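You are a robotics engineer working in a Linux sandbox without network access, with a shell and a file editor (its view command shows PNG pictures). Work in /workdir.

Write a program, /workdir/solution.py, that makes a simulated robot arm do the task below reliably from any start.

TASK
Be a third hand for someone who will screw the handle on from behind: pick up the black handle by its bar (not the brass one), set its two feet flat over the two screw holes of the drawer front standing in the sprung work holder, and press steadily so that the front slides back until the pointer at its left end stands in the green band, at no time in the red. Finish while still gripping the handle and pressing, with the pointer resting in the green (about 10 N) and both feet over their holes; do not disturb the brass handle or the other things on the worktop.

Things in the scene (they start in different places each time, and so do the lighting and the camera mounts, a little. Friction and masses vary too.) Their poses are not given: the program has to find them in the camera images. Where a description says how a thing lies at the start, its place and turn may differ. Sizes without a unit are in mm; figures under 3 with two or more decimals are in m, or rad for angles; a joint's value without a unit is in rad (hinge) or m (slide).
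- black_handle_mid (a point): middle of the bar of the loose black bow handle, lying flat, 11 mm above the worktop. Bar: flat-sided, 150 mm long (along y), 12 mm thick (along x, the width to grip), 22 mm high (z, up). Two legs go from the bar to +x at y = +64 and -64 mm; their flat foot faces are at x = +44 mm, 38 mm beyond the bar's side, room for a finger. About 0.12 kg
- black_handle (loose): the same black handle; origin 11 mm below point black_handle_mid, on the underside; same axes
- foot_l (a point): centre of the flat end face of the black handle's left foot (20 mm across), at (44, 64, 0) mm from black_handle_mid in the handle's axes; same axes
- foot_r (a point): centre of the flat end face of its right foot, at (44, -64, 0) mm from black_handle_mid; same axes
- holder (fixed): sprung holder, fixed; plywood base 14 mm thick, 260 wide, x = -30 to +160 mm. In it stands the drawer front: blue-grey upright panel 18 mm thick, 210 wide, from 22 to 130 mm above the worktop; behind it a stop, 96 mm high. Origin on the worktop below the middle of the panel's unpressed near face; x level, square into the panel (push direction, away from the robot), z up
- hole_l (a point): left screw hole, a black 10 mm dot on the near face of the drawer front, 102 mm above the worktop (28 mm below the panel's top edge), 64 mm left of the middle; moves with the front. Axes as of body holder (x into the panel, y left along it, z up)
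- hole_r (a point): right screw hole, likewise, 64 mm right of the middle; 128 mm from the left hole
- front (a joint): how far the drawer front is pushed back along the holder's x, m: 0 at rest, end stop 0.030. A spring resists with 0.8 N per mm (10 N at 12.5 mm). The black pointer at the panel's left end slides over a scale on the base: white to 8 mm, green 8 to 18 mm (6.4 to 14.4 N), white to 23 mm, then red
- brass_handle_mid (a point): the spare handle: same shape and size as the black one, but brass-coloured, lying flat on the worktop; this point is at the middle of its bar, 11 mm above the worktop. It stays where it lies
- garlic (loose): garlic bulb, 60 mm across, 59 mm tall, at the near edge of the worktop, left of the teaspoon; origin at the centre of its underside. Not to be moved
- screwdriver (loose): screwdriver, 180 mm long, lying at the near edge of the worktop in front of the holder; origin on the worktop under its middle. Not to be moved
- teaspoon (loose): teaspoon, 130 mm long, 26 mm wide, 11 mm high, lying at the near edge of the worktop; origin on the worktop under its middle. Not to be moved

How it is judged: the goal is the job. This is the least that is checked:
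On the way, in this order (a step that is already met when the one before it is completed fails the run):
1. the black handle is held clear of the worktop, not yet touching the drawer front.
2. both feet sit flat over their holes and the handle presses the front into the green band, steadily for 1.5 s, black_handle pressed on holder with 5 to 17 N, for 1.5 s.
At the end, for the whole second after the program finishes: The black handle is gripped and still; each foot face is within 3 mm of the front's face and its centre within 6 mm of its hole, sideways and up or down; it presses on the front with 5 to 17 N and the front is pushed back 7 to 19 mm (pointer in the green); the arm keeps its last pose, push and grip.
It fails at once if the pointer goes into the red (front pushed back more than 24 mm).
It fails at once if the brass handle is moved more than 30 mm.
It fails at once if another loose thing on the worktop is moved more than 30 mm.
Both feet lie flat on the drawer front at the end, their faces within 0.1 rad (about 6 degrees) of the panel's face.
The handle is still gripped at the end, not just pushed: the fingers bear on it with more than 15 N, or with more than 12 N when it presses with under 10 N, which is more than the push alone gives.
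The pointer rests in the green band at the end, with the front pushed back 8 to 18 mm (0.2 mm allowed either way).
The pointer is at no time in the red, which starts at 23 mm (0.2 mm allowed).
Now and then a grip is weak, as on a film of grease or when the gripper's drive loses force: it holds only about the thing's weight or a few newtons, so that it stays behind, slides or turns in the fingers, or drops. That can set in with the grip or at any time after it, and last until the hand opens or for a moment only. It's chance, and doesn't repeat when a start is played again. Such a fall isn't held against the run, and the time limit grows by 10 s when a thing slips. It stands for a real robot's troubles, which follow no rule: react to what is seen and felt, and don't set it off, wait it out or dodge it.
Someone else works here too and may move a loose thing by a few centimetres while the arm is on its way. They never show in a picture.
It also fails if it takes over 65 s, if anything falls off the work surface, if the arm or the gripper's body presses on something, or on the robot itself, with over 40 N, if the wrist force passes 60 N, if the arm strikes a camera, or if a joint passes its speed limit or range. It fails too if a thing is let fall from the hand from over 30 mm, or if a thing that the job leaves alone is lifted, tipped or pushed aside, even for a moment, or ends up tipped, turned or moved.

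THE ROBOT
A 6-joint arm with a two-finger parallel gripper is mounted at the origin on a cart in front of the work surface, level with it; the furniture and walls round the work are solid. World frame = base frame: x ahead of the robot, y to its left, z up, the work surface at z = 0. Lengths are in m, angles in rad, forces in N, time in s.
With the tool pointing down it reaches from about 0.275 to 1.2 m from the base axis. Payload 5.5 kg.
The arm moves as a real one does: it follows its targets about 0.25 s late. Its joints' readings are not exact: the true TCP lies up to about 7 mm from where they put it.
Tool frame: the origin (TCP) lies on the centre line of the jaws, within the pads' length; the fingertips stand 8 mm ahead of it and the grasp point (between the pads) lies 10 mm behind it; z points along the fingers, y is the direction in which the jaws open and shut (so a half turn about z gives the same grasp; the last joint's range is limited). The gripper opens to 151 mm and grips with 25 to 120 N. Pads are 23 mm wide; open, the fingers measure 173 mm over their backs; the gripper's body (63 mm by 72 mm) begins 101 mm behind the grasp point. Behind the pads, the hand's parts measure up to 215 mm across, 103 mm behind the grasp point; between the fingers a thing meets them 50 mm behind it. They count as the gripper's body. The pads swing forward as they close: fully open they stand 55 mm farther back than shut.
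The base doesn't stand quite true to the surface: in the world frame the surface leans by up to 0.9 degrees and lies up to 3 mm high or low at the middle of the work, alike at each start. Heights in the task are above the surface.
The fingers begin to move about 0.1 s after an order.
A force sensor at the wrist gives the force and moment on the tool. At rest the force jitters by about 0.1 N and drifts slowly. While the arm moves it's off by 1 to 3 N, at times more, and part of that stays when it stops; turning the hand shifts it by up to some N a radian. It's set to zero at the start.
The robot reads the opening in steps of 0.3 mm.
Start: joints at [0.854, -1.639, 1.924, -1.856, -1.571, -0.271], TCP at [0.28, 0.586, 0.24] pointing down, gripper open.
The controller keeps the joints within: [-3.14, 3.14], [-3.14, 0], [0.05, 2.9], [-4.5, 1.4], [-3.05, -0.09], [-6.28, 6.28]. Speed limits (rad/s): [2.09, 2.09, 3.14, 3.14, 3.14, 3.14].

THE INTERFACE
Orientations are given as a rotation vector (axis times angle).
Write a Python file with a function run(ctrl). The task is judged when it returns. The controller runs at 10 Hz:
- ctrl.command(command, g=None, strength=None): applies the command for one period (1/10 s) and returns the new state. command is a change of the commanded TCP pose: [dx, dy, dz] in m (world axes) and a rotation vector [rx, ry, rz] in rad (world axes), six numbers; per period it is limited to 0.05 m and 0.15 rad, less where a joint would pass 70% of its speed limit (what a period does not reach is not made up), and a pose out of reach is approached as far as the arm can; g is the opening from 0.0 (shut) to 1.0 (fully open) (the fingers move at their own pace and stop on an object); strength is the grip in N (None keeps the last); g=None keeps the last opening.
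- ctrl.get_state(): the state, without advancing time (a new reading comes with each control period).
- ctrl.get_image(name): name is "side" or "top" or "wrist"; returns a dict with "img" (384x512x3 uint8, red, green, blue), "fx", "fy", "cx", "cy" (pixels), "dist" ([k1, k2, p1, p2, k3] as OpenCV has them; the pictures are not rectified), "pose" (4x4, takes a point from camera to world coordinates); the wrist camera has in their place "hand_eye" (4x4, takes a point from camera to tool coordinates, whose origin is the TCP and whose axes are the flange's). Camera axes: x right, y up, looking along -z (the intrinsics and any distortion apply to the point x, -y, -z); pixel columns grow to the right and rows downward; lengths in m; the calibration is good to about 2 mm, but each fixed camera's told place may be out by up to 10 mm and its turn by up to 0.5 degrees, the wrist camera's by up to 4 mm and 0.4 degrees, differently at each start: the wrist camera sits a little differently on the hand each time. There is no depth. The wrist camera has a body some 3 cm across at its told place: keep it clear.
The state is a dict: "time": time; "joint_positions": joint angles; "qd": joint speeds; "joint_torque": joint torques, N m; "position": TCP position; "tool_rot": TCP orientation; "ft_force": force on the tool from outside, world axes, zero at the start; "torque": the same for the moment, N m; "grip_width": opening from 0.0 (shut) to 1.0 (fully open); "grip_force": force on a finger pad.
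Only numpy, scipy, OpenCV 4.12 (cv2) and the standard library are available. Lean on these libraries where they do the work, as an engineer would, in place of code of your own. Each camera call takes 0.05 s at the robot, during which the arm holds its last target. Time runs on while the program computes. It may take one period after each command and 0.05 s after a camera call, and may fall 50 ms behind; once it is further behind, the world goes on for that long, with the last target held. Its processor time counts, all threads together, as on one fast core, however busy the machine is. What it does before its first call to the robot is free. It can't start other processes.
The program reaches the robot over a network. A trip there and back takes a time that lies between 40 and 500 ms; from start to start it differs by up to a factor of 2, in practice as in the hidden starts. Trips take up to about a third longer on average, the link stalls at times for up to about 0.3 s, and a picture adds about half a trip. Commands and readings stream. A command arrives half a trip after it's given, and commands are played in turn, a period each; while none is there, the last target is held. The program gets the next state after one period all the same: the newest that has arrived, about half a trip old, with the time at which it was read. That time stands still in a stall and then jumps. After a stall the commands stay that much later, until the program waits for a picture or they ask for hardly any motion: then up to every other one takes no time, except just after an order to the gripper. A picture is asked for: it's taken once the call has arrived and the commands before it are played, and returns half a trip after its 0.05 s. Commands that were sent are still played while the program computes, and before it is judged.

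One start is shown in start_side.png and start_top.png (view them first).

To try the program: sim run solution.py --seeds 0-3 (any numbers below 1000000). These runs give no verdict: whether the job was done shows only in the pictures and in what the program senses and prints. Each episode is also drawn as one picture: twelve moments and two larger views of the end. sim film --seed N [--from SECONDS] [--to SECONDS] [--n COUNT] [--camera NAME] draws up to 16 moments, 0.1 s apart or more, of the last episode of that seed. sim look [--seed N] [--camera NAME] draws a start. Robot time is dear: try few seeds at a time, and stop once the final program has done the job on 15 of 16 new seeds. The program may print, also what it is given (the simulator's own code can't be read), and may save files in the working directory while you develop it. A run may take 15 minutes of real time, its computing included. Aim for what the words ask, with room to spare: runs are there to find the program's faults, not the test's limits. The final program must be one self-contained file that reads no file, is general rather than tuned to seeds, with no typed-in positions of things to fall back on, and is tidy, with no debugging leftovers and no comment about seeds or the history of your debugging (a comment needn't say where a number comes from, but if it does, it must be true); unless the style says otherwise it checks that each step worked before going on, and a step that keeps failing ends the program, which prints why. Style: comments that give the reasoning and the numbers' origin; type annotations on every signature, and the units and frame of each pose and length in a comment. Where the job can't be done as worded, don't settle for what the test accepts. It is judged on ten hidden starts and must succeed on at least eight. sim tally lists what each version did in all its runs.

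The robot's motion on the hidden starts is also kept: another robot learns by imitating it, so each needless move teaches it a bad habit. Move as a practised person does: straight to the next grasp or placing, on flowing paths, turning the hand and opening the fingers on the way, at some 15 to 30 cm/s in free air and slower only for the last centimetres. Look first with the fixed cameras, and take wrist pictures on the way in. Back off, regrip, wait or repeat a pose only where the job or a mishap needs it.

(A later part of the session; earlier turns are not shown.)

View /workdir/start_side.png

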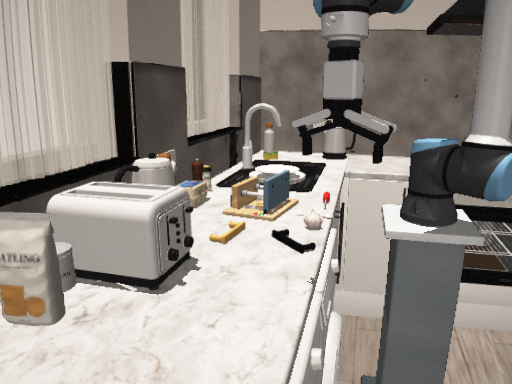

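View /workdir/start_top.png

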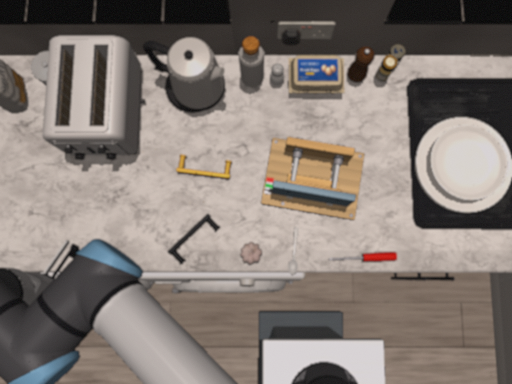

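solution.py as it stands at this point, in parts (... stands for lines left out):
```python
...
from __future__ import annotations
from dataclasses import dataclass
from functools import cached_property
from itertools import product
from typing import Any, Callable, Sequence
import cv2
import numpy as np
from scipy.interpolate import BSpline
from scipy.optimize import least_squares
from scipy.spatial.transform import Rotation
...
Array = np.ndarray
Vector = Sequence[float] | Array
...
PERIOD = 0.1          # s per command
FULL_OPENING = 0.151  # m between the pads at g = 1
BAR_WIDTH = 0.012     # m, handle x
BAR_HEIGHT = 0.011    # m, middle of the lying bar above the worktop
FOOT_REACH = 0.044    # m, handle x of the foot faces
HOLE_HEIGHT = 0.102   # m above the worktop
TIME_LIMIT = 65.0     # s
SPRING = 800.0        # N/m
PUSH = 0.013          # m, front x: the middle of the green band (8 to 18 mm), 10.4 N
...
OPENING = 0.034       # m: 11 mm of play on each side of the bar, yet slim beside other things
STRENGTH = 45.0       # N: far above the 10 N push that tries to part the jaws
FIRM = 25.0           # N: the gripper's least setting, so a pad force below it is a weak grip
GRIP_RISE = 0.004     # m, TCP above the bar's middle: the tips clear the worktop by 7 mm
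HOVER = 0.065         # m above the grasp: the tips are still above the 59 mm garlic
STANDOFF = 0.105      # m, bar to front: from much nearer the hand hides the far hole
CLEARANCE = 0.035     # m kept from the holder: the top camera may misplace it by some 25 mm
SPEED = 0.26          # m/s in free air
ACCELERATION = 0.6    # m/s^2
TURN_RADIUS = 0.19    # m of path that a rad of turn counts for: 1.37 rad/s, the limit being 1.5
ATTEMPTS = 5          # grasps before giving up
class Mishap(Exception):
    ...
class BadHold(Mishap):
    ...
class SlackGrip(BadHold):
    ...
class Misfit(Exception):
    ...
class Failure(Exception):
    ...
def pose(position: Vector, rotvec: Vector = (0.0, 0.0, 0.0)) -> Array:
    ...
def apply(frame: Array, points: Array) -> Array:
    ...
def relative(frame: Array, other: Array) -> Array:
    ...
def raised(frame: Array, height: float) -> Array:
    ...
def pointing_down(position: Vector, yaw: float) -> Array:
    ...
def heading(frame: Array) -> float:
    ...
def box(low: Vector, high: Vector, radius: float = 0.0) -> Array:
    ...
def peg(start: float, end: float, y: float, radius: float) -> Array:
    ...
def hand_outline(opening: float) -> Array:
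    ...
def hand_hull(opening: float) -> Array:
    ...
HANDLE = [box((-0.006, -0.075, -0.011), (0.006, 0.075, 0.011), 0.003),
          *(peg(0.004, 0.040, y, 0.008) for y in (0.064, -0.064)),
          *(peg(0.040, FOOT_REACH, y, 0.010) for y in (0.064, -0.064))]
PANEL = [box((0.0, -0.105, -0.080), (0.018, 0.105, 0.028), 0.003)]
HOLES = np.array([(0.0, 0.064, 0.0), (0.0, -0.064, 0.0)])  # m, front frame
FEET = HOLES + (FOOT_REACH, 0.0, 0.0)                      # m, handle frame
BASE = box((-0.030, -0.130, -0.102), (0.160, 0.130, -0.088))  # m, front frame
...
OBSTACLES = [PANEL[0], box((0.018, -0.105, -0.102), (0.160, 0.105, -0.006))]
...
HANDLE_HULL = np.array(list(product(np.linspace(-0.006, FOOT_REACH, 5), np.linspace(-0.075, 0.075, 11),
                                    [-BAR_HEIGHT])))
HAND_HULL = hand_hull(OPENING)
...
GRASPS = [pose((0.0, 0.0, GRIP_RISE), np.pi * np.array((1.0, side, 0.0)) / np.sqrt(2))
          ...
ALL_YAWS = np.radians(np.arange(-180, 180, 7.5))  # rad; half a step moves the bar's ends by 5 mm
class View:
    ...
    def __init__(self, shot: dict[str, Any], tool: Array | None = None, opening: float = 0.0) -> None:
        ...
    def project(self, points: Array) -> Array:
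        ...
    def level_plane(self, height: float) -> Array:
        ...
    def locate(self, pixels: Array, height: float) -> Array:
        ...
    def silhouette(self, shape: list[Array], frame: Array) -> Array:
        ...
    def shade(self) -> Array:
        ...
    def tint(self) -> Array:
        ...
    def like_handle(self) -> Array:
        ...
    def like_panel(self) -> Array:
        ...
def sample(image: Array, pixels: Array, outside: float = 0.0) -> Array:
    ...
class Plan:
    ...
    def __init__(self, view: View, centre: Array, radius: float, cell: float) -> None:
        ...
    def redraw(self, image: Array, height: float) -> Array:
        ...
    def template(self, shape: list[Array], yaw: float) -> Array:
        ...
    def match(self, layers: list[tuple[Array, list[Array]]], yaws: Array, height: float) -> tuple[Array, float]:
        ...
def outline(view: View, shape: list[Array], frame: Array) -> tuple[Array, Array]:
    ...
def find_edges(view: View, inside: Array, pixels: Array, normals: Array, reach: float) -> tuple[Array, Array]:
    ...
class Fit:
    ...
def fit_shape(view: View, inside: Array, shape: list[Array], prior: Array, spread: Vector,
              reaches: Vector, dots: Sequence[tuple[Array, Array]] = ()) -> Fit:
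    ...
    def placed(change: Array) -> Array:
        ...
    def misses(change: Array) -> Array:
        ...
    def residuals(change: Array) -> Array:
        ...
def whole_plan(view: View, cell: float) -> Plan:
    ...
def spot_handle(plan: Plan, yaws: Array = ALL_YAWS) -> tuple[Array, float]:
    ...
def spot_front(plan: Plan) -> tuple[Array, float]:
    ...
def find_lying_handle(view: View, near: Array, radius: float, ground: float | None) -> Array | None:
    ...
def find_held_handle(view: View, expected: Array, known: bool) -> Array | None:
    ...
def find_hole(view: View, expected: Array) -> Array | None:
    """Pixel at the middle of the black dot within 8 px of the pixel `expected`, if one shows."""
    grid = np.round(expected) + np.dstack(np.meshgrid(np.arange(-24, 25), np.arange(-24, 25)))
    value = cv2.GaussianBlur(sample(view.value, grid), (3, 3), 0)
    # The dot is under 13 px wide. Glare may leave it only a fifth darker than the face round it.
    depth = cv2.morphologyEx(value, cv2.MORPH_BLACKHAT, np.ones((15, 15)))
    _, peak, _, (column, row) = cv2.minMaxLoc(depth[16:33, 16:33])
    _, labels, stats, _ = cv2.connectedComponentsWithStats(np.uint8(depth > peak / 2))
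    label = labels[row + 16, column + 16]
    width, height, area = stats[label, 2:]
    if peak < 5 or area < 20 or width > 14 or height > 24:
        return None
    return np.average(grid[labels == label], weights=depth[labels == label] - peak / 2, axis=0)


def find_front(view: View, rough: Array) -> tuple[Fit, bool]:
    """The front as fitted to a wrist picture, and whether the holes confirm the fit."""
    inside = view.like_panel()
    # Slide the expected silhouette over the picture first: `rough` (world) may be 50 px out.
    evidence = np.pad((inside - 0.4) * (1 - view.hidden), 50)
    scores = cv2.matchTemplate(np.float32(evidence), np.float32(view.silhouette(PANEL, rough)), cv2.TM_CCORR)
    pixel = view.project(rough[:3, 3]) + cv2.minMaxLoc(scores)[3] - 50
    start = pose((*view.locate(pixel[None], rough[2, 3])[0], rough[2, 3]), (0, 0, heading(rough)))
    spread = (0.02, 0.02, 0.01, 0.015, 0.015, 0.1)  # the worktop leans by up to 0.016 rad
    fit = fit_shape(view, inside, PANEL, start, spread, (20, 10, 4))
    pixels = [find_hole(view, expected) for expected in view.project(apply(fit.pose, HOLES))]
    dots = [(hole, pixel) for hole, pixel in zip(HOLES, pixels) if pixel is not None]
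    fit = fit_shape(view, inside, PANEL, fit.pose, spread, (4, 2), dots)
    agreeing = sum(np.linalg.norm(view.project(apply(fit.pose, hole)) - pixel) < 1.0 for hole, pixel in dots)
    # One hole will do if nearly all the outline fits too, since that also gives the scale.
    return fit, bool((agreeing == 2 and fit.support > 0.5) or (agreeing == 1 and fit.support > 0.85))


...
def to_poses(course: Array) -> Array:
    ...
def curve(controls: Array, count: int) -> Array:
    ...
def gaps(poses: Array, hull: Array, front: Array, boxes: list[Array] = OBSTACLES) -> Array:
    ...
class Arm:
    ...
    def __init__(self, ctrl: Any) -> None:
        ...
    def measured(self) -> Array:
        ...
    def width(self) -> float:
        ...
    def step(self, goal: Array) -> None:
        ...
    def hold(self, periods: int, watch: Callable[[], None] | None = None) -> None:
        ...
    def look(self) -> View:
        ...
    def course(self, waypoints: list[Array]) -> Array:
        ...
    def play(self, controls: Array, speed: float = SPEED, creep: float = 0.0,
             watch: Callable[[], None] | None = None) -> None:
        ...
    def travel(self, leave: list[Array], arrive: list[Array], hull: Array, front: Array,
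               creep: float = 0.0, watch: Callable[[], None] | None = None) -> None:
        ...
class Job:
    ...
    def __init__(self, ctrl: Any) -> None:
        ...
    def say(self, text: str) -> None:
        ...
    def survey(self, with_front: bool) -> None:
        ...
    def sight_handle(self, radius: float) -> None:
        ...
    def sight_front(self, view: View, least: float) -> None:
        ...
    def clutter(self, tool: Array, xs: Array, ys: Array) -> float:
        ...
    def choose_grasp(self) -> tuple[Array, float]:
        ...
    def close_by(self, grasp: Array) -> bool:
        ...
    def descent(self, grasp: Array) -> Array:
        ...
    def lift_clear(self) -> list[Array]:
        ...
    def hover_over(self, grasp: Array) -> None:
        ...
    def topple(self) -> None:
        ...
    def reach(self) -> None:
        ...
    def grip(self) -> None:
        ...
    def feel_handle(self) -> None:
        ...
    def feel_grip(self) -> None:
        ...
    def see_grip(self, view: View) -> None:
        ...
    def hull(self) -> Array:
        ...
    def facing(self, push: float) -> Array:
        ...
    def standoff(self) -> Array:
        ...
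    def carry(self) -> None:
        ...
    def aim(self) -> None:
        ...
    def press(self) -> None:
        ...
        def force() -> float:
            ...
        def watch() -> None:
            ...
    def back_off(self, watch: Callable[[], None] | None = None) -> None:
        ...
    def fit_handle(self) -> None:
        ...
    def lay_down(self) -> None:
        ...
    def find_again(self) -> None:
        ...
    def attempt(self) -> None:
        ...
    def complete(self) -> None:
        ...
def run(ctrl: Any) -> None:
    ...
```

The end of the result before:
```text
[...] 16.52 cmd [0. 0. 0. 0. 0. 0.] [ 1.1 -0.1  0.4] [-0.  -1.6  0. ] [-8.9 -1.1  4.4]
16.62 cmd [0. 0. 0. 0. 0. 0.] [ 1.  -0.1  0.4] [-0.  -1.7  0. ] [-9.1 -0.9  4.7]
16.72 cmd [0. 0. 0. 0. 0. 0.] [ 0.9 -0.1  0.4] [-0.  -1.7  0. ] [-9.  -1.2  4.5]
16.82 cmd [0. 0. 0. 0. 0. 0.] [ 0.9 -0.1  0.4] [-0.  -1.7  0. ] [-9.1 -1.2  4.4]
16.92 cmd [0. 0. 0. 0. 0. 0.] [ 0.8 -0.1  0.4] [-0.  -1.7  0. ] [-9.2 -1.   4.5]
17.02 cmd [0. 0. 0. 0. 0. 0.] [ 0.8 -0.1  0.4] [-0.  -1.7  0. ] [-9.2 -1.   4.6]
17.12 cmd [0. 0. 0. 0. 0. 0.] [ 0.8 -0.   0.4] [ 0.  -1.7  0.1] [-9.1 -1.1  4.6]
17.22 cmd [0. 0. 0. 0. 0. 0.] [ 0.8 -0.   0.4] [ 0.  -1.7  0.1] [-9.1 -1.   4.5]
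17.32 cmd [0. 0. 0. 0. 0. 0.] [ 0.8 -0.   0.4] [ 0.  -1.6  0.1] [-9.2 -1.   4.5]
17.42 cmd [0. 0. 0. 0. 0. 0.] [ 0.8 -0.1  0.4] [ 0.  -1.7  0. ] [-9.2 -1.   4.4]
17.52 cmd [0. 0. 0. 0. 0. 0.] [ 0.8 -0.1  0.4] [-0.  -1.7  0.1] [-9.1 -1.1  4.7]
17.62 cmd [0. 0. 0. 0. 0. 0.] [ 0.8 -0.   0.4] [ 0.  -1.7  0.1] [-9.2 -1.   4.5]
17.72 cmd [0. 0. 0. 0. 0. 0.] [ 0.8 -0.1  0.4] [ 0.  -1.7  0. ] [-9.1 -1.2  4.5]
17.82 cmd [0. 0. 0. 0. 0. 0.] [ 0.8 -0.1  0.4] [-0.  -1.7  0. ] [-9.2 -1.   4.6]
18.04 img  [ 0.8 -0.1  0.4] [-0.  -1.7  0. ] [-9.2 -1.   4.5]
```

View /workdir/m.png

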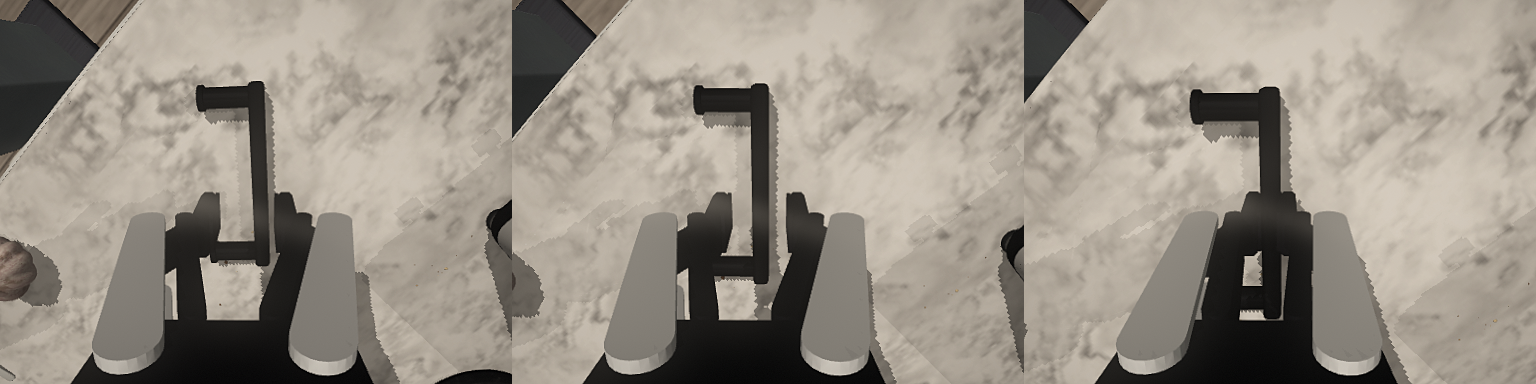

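```bash
cd /workdir/dev; cat > t11.py <<'E'
import sys,pickle; sys.path.insert(0,'..')
import solution
from solution import *
np.set_printoptions(precision=2,suppress=True,linewidth=200)
def show(T): return None if T is None else np.r_[T[:3,3]*1000,Rotation.from_matrix(T[:3,:3]).as_euler('xyz',degrees=True)]
_f=solution.fit_shape; S=[]
def f(*a):
    r=_f(*a); S.append((a,r)); return r
solution.fit_shape=f; ims=[]
L=pickle.load(open('logs/569494.pkl','rb'))
for e in L:
    if e[0]=='img': im=e
    if e[0]=='call' and e[1]=='find_front':
        v=View(im[2],e[2],.012); S.clear(); r=find_front(v,e[3][0])
        for a,q in S: print(show(a[3]),show(q.pose),q.support,a[6:])
        b=cv2.resize(np.uint8(255*(v.rgb[:,:,::-1]/255)**.6),None,fx=3,fy=3,interpolation=0)
        p,n=outline(v,PANEL,r[0].pose)
        for q in v.project(apply(r[0].pose,np.vstack([p,HOLES]))): cv2.circle(b,tuple(np.int32((q+.5)*3)),1,(0,0,255),-1)
        ims+=[b[:,:600],cv2.resize(cv2.cvtColor(np.uint8(255*v.like_panel()),8),None,fx=3,fy=3)[:,:600]]
cv2.imwrite('../m.png',np.hstack(ims[:3]))
E
python3 t11.py
```

View /workdir/m.png

```text
[560.64  17.85 101.9    0.     0.    -1.42] [556.12  17.86 109.59  -0.22  -0.2   -1.43] 0.9965156794425087 ()
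[556.12  17.86 109.59  -0.22  -0.2   -1.43] [554.48  14.97 111.92   1.72  -0.63  -0.31] 0.8466898954703833 ([(array([0.  , 0.06, 0.  ]), array([ 91.51, 295.01])), (array([ 0.  , -0.06,  0.  ]), array([ 55.51, 101.39]))],)
[554.31  17.7  111.92   0.     0.    -0.31] [556.13  17.86 109.34  -0.19  -0.13  -1.56] 1.0 ()
[556.13  17.86 109.34  -0.19  -0.13  -1.56] [556.    17.86 109.54  -0.18  -0.17  -1.56] 0.9967532467532467 ([(array([0.  , 0.06, 0.  ]), array([ 96.61, 297.16])), (array([ 0.  , -0.06,  0.  ]), array([ 68.12, 110.86]))],)
```

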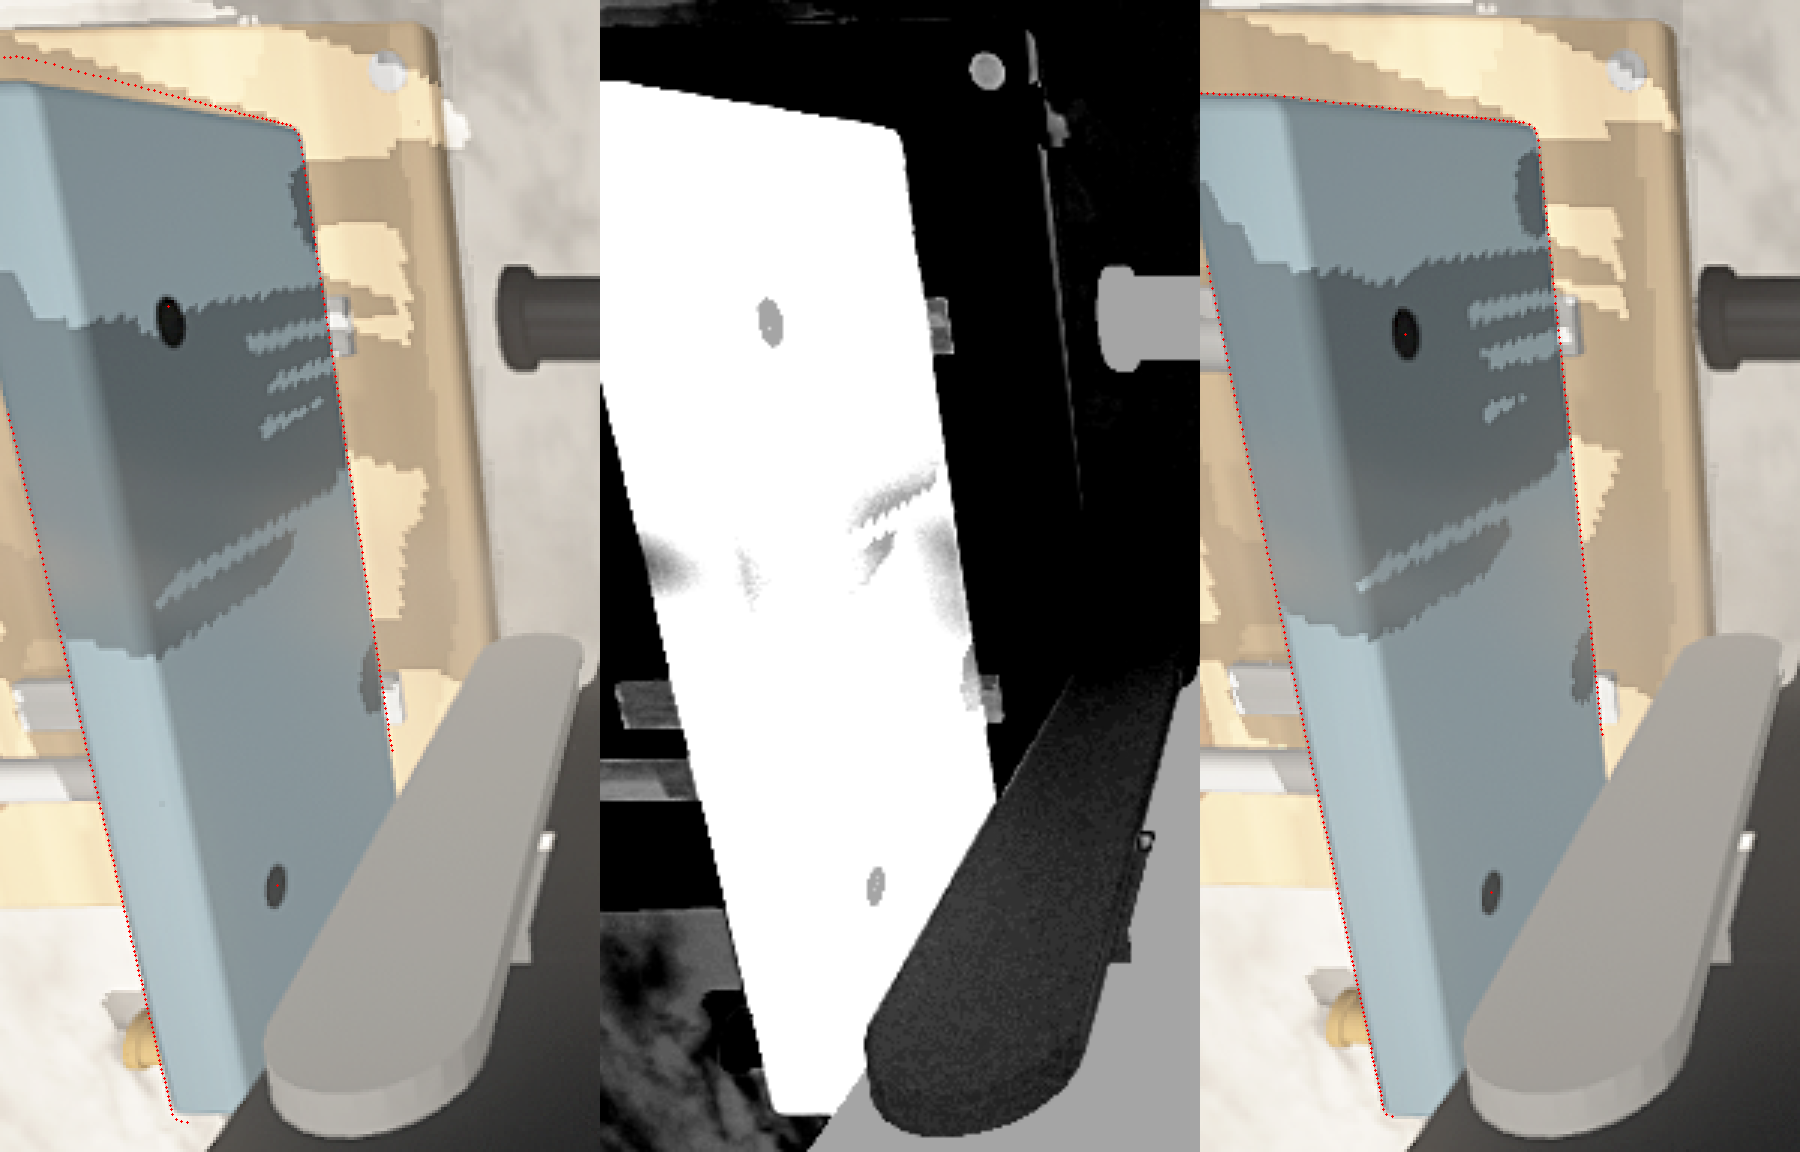

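```bash
cd /workdir; python3 - <<'E'
s=open('solution.py').read()
def between(a,b,new):
    global s
    i=s.index(a); j=s.index(b,i); s=s[:i]+new+s[j:]
between("    grid = np.round(expected)","def find_front",'''    grid = np.round(expected) + np.dstack(np.meshgrid(np.arange(-11, 12), np.arange(-16, 17)))
    value = cv2.GaussianBlur(sample(view.value, grid), (3, 3), 0)
    black, _, (column, row), _ = cv2.minMaxLoc(value[8:25, 3:20])
    # The dot, about 8 by 16 px, fills an eighth of this window. It is cut out halfway to the darker
    # part of the face, so that a shadow's edge across it does not shift its middle.
    face = np.percentile(value, 30)
    _, labels, stats, middles = cv2.connectedComponentsWithStats(np.uint8(value < (black + face) / 2))
    label = labels[row + 8, column + 3]
    width, height, area = stats[label, 2:]
    if face - black < 5 or area < 20 or width > 14 or height > 24:
        return None
    return grid[0, 0] + middles[label]


''')
between("    fit = fit_shape(view, inside, PANEL, start","    agreeing",'''    fit = fit_shape(view, inside, PANEL, start, spread, (20, 10, 4))
    pixels = [find_hole(view, expected) for expected in view.project(apply(fit.pose, HOLES))]
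    dots = [(hole, pixel) for hole, pixel in zip(HOLES, pixels) if pixel is not None]
    pinned = fit_shape(view, inside, PANEL, fit.pose, spread, (4, 2), dots)
    if pinned.support > fit.support - 0.04:  # a dot that pulls the outline off its edges is a false one
        fit = pinned
''')
open('solution.py','w').write(s)
E
cd dev; cat > t12.py <<'E'
import sys,pickle,glob; sys.path.insert(0,'..')
import solution
from solution import *
np.set_printoptions(precision=1,suppress=True,linewidth=200)
_f=solution.fit_shape; S=[]
def f(*a):
    r=_f(*a); S.append((a,r)); return r
solution.fit_shape=f
def aug(sh,k):
    sh=dict(sh); im=sh['img']/255.
    if k>0:
        b=cv2.GaussianBlur(np.clip(im-.5,0,1)*2,(0,0),25); im=im+k*b*(1-im)+np.random.normal(0,.006,im.shape)
    sh['img']=np.uint8(np.clip(im,0,1)*255); return sh
def dev(a,b,P): return np.linalg.norm(apply(a,P)-apply(b,P),axis=1).max()*1000
for fn in sorted(glob.glob('logs/*')):
  for e in pickle.load(open(fn,'rb')):
    if e[0]=='img': im=e
    if e[0]=='call' and e[1]=='find_front':
        o=[]
        for k in (0,.15):
            v=View(aug(im[2],k),e[2],.012); S.clear(); r,ok=find_front(v,e[3][0]); d=S[1][0][6]
            o.append('%s %.2f->%.2f moved %.1f res %s'%(ok,S[0][1].support,S[1][1].support,dev(S[0][1].pose,r.pose,HOLES),np.array([np.linalg.norm(v.project(apply(r.pose,h))-p) for h,p in d])))
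        print(fn[5:11],' | '.join(o)); break
E
python3 t12.py
```

```text
023489 True 0.99->0.99 moved 0.5 res [0.2 0.4] | True 0.96->0.96 moved 0.5 res [0.2 0.4]
113284 True 0.95->0.96 moved 0.5 res [0.2 0.3] | True 0.96->0.96 moved 0.4 res [0.1 0.2]
168080 True 0.98->0.98 moved 0.1 res [0.2 0.4] | True 0.96->0.96 moved 0.2 res [0.2 0.4]
170880 True 1.00->1.00 moved 0.3 res [0.2 0.2] | True 1.00->1.00 moved 0.3 res [0.2 0.2]
176343 True 1.00->1.00 moved 1.5 res [0.1 0.2] | True 0.99->1.00 moved 0.3 res [0.2 0.2]
177356 True 0.96->0.96 moved 0.6 res [0.1 0.3] | True 0.97->0.97 moved 0.7 res [0.1 0.3]
187943 True 0.97->0.97 moved 0.3 res [0.1 0.2] | True 0.97->0.97 moved 0.3 res [0.1 0.2]
335752 True 0.96->0.96 moved 0.3 res [0.1 0.3] | True 0.97->0.96 moved 0.2 res [0.1 0.3]
367386 True 0.97->0.97 moved 0.2 res [0.1 0.3] | True 0.97->0.97 moved 0.2 res [0.2 0.3]
403778 True 1.00->1.00 moved 0.1 res [0.1 0.2] | True 1.00->1.00 moved 0.1 res [0.1 0.2]
444936 True 1.00->1.00 moved 0.8 res [0.1 0.2] | True 1.00->1.00 moved 0.8 res [0.1 0.2]
445971 True 0.96->0.96 moved 0.7 res [0.1 0.3] | True 0.97->0.96 moved 0.7 res [0.1 0.3]
459742 True 0.99->0.99 moved 0.5 res [0.2 0.2] | True 1.00->0.99 moved 0.5 res [0.2 0.2]
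569494 True 1.00->0.99 moved 0.8 res [0.2 0.4] | True 0.98->0.98 moved 0.8 res [0.2 0.4]
643720 True 0.99->0.98 moved 0.5 res [0.1 0.1] | True 1.00->1.00 moved 0.5 res [0.1 0.1]
693271 True 0.97->0.96 moved 0.7 res [0.1 0.3] | True 0.96->0.96 moved 0.6 res [0.1 0.3]
708317 True 0.96->0.96 moved 0.1 res [0.1 0.2] | True 0.96->0.96 moved 0.2 res [0.1 0.2]
724949 True 0.99->0.99 moved 0.7 res [0.2 0.3] | True 0.97->0.97 moved 0.9 res [0.2 0.4]
807252 True 1.00->1.00 moved 0.4 res [0.2 0.2] | True 1.00->1.00 moved 0.3 res [0.1 0.2]
907801 True 0.98->0.99 moved 0.2 res [0.3 0.1] | True 0.98->0.98 moved 0.2 res [0.3 0.1]
977142 True 0.95->0.95 moved 1.0 res [0.1 0.3] | True 0.96->0.97 moved 1.0 res [0.1 0.2]
988225 True 0.99->0.99 moved 0.2 res [0.1 0.1] | True 0.99->0.99 moved 0.2 res [0.2 0.1]
994806 True 0.97->0.97 moved 0.9 res [0.1 0.4] | True 0.97->0.97 moved 0.8 res [0.1 0.4]
```

```bash
cd /workdir; sim run solution.py --seeds 200-207 | grep -v 'printed:' | sed 's/ in depth.*//; s/(forces smoothed.*limit)//'
```

```text
seed 200: ran (12.08 s, 0.44 s of it while the program computed)
  peaks : {'wrist_N': 21.57, 'joint_speed': 0.28}
     10.7 s  front back 12.7 mm with 9.2 N, feet off by [0.4 0.8 0.4] mm
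     10.7 s  done: the handle is held on the holes with the pointer in the green
seed 201: ran (11.87 s, 0.43 s of it while the program computed)
  peaks : {'wrist_N': 13.79, 'joint_speed': 0.26}
     10.5 s  front back 12.7 mm with 9.7 N, feet off by [0.5 2.6 0.1] mm
     10.5 s  done: the handle is held on the holes with the pointer in the green
seed 202: ran (12.52 s, 0.47 s of it while the program computed)
  peaks : {'wrist_N': 15.86, 'joint_speed': 0.32}
     11.2 s  front back 12.8 mm with 9.3 N, feet off by [0.2 0.8 0.1] mm
     11.2 s  done: the handle is held on the holes with the pointer in the green
seed 203: ran (11.7 s, 0.44 s of it while the program computed)
  peaks : {'wrist_N': 11.86, 'joint_speed': 0.28}; upsets: ['black_handle was moved 23 mm at 2.2 s']
     10.3 s  front back 12.9 mm with 8.8 N, feet off by [0.1 0.4 0.1] mm
     10.3 s  done: the handle is held on the holes with the pointer in the green
seed 204: ran (11.65 s, 0.43 s of it while the program computed)
  peaks : {'wrist_N': 18.11, 'joint_speed': 0.25}
     10.3 s  front back 13.1 mm with 9.6 N, feet off by [0.2 0.3 0.1] mm
     10.3 s  done: the handle is held on the holes with the pointer in the green
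seed 205: ran (12.76 s, 0.52 s of it while the program computed)
  peaks : {'wrist_N': 14.16, 'joint_speed': 0.34}; upsets: ['black_handle was moved 21 mm at 2.2 s']
     11.4 s  front back 13.2 mm with 9.8 N, feet off by [0.4 1.  0.5] mm
     11.4 s  done: the handle is held on the holes with the pointer in the green
seed 206: ran (12.56 s, 0.45 s of it while the program computed)
  peaks : {'wrist_N': 12.1, 'joint_speed': 0.33}; upsets: ['black_handle was moved 22 mm at 2.5 s']
     11.2 s  front back 13.0 mm with 9.7 N, feet off by [0.1 0.3 0.1] mm
     11.2 s  done: the handle is held on the holes with the pointer in the green
seed 207: ran (12.75 s, 0.6 s of it while the program computed)
  peaks : {'wrist_N': 14.19, 'joint_speed': 0.23}; upsets: ['black_handle was moved 16 mm at 2.2 s']
     11.4 s  front back 12.9 mm with 9.4 N, feet off by [0.1 0.9 0. ] mm
     11.4 s  done: the handle is held on the holes with the pointer in the green
seed 200 drawn, picture: /workdir/pics/film_44_200.png
seed 201 drawn, picture: /workdir/pics/film_44_201.png
seed 202 drawn, picture: /workdir/pics/film_44_202.png
seed 203 drawn, picture: /workdir/pics/film_44_203.png
seed 204 drawn, picture: /workdir/pics/film_44_204.png
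seed 205 drawn, picture: /workdir/pics/film_44_205.png
seed 206 drawn, picture: /workdir/pics/film_44_206.png
seed 207 drawn, picture: /workdir/pics/film_44_207.png
8 run
```

```bash
cd /workdir; sim run solution.py --seeds 208-215 | grep -v 'printed:' | sed 's/ in depth.*//; s/(forces smoothed.*limit)//'; python3 -c "
import cv2,glob,numpy as np
fs=[sorted(glob.glob(f'pics/film_*_{s}.png'))[-1] for s in range(200,216)]
t=[cv2.resize(cv2.imread(f)[675:,:600],(480,360),interpolation=cv2.INTER_AREA) for f in fs]
cv2.imwrite('m.png',np.vstack([np.hstack(t[i:i+4]) for i in range(0,16,4)]))
t=[cv2.resize(cv2.imread(f)[675:,600:],(480,360),interpolation=cv2.INTER_AREA) for f in fs]
cv2.imwrite('m2.png',np.vstack([np.hstack(t[i:i+4]) for i in range(0,16,4)]))"
```

View /workdir/m.png

```text
seed 208: ran (20.05 s, 0.42 s of it while the program computed)
  peaks : {'wrist_N': 15.67, 'joint_speed': 0.43}
      7.5 s  the handle has slid by 5 mm in the fingers: laying it down
     10.4 s  the handle needs a fresh grasp
     18.7 s  front back 12.7 mm with 9.3 N, feet off by [0.2 0.7 0.1] mm
     18.7 s  done: the handle is held on the holes with the pointer in the green
seed 209: ran (11.77 s, 0.43 s of it while the program computed)
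  peaks : {'wrist_N': 12.29, 'joint_speed': 0.29}
     10.4 s  front back 13.0 mm with 9.1 N, feet off by [0.2 0.4 0. ] mm
     10.4 s  done: the handle is held on the holes with the pointer in the green
seed 210: ran (12.93 s, 0.48 s of it while the program computed)
  peaks : {'wrist_N': 13.27, 'joint_speed': 0.52}; upsets: ['black_handle was moved 23 mm at 2.3 s']
     11.6 s  front back 12.9 mm with 9.3 N, feet off by [0.2 0.4 0.1] mm
     11.6 s  done: the handle is held on the holes with the pointer in the green
seed 211: ran (12.52 s, 0.53 s of it while the program computed)
  peaks : {'wrist_N': 11.05, 'joint_speed': 0.35}; upsets: ['black_handle was moved 22 mm at 1.8 s']
     11.2 s  front back 12.8 mm with 9.7 N, feet off by [0.4 1.4 0.2] mm
     11.2 s  done: the handle is held on the holes with the pointer in the green
seed 212: ran (12.63 s, 0.34 s of it while the program computed)
  peaks : {'wrist_N': 12.51, 'joint_speed': 0.32}
     11.3 s  front back 12.8 mm with 9.5 N, feet off by [0.3 1.1 0.4] mm
     11.3 s  done: the handle is held on the holes with the pointer in the green
seed 213: ran (11.32 s, 0.47 s of it while the program computed)
  peaks : {'wrist_N': 13.1, 'joint_speed': 0.26}
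     10.0 s  front back 12.9 mm with 9.6 N, feet off by [0.1 0.8 0.1] mm
     10.0 s  done: the handle is held on the holes with the pointer in the green
seed 214: ran (14.8 s, 0.48 s of it while the program computed)
  peaks : {'wrist_N': 13.63, 'joint_speed': 0.28}; upsets: ['black_handle was moved 24 mm at 1.7 s']
      4.8 s  the fingers do not grip firmly
     13.4 s  front back 13.0 mm with 9.5 N, feet off by [0.2 1.1 0.4] mm
     13.4 s  done: the handle is held on the holes with the pointer in the green
seed 215: ran (12.29 s, 0.46 s of it while the program computed)
  peaks : {'wrist_N': 16.89, 'joint_speed': 0.49}; upsets: ['black_handle was moved 25 mm at 1.7 s']
     10.9 s  front back 12.9 mm with 8.5 N, feet off by [0.2 0.4 0. ] mm
     10.9 s  done: the handle is held on the holes with the pointer in the green
seed 208 drawn, picture: /workdir/pics/film_52_208.png
seed 209 drawn, picture: /workdir/pics/film_52_209.png
seed 210 drawn, picture: /workdir/pics/film_52_210.png
seed 211 drawn, picture: /workdir/pics/film_52_211.png
seed 212 drawn, picture: /workdir/pics/film_52_212.png
seed 213 drawn, picture: /workdir/pics/film_52_213.png
seed 214 drawn, picture: /workdir/pics/film_52_214.png
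seed 215 drawn, picture: /workdir/pics/film_52_215.png
8 run
```

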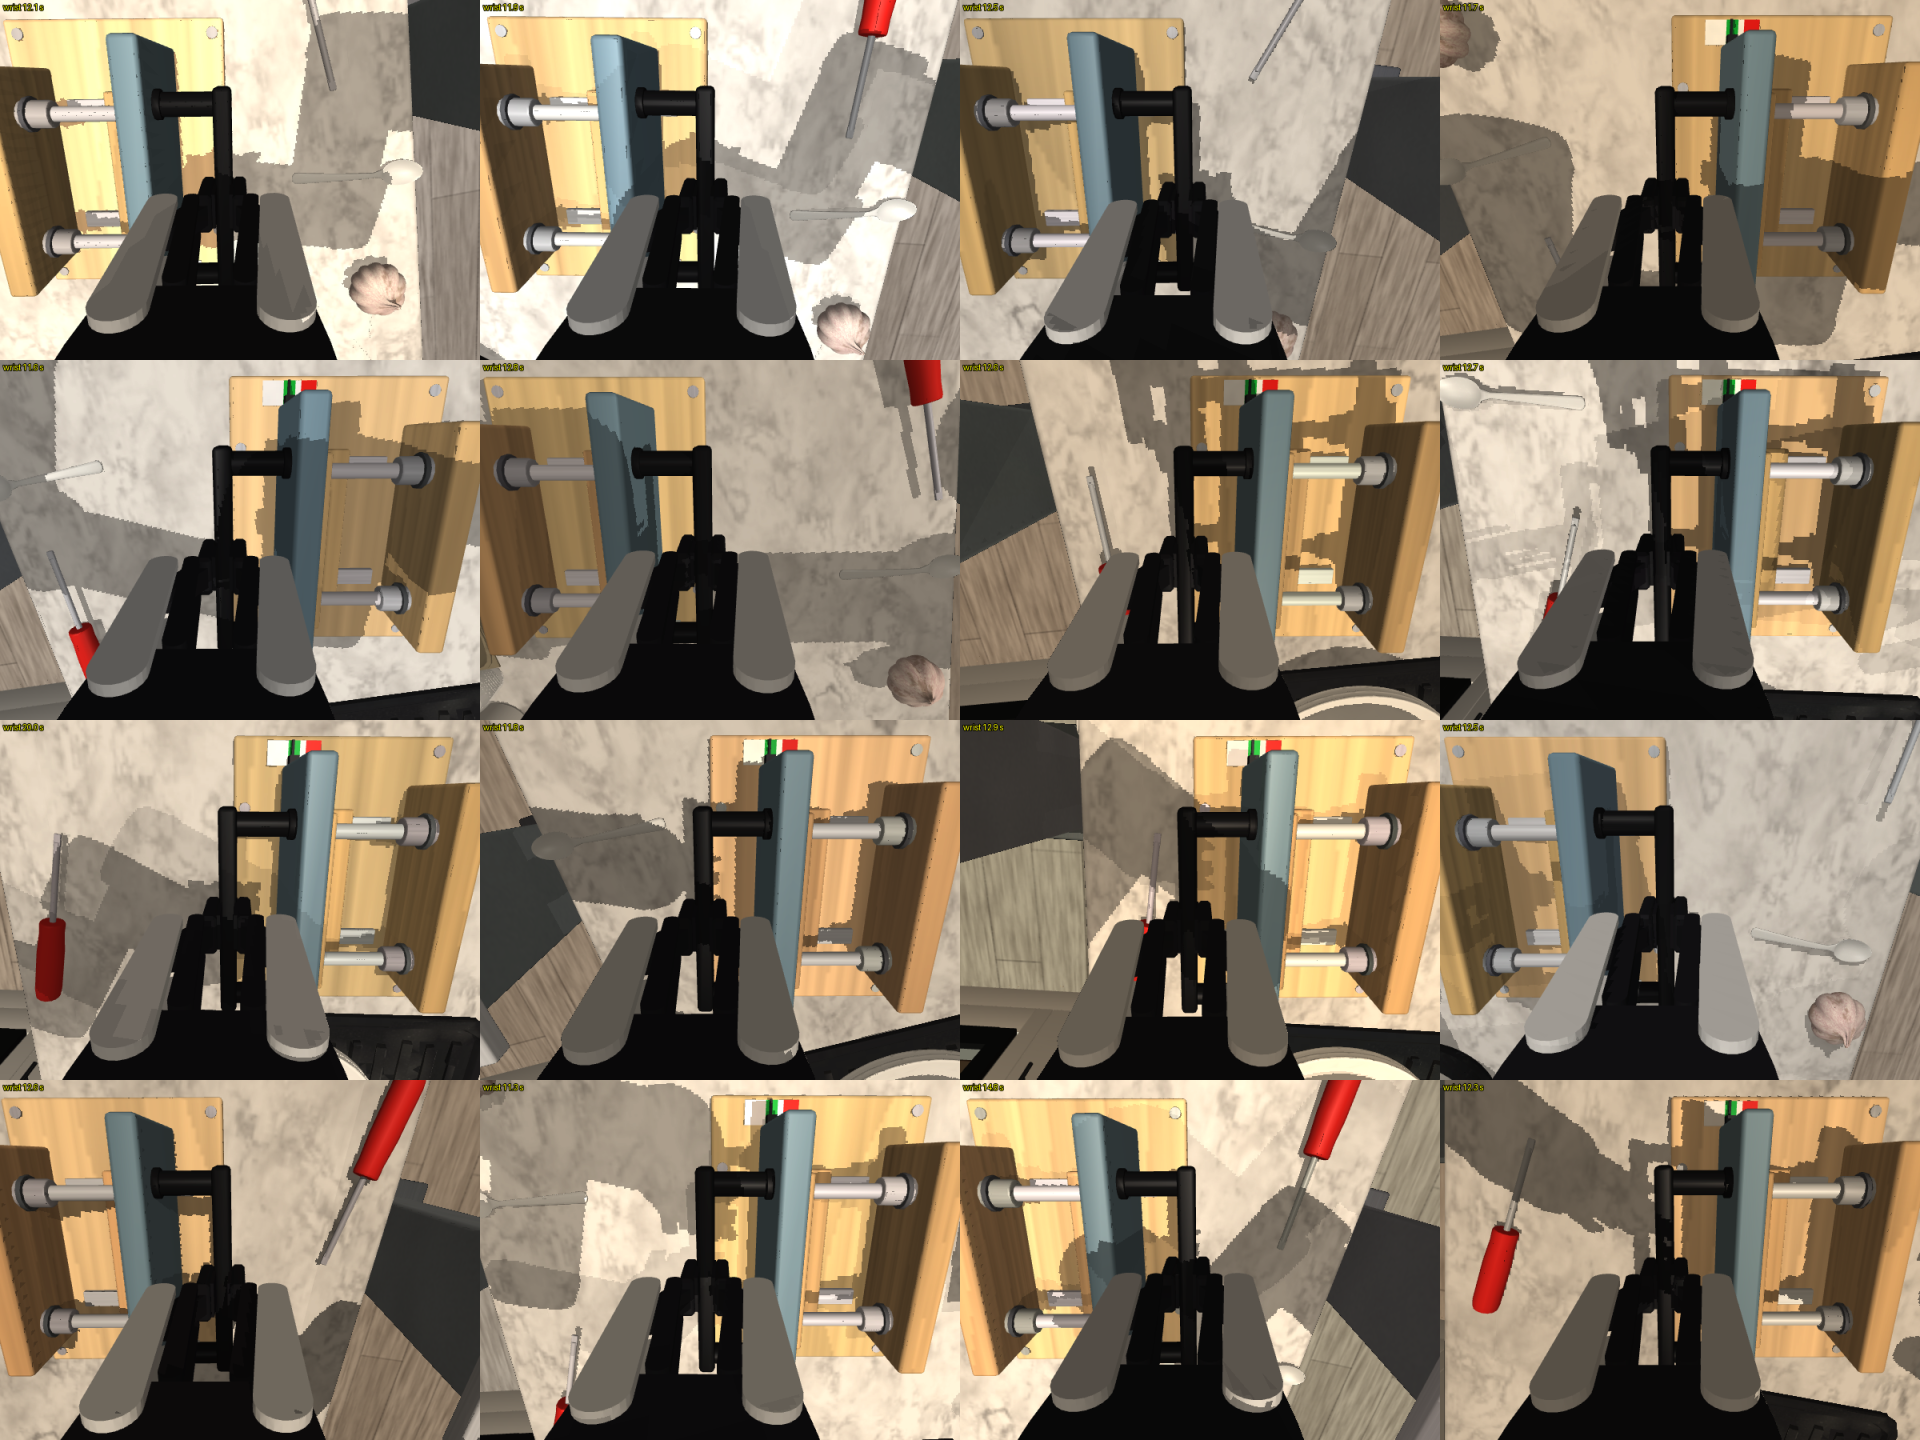

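```bash
cd /workdir; sim tally | cut -c1-220; python3 - <<'E'
import ast
t=ast.parse(open('solution.py').read())
print('unannotated:',[f.name for f in ast.walk(t) if isinstance(f,ast.FunctionDef) and (f.returns is None or any(a.annotation is None and a.arg!='self' for a in f.args.args))])
E
grep -n -i 'seed\|open(\|pickle\|debug' solution.py; wc -l solution.py; rm -f m.png m2.png
```

```text
versions 1-2: 4 runs
version 3, dev/rec.py: 3 runs, on seeds 0-2; peak wrist force 60 N, highest fall 2 mm, largest shift of a thing to be left alone 0 mm
version 4, dev/rec.py: 6 runs, on seeds 3-8; peak wrist force 20 N, highest fall 2 mm, largest shift of a thing to be left alone 0 mm
version 5, dev/rec.py: 8 runs, on seeds 9-16; peak wrist force 21 N, highest fall 0 mm, largest shift of a thing to be left alone 0 mm
version 6, dev/rec.py: 1 runs, on seeds 15; peak wrist force 19 N, highest fall 0 mm, largest shift of a thing to be left alone 0 mm
version 7, dev/rec.py: 1 runs, on seeds 16; peak wrist force 45 N, highest fall 49 mm, largest shift of a thing to be left alone 2 mm
version 8, dev/rec.py: 1 runs, on seeds 16; peak wrist force 13 N, highest fall 53 mm, largest shift of a thing to be left alone 2 mm
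version 9, dev/rec.py: 1 runs, on seeds 13; peak wrist force 18 N, highest fall 69 mm, largest shift of a thing to be left alone 0 mm
version 10, dev/rec.py: 1 runs, on seeds 13; peak wrist force 18 N, highest fall 64 mm, largest shift of a thing to be left alone 0 mm
version 11, dev/rec.py: 1 runs, on seeds 13; peak wrist force 18 N, highest fall 55 mm, largest shift of a thing to be left alone 0 mm
version 12, solution.py: 8 runs, on seeds 100-107; peak wrist force 21 N, highest fall 0 mm, largest shift of a thing to be left alone 0 mm
version 13, dev/rec.py: 1 runs, on seeds 106; peak wrist force 13 N, highest fall 0 mm, largest shift of a thing to be left alone 0 mm
version 14, solution.py as it stands: 16 runs, on seeds 200-215; peak wrist force 22 N, highest fall 1 mm, largest shift of a thing to be left alone 0 mm
unannotated: []
997 solution.py
```

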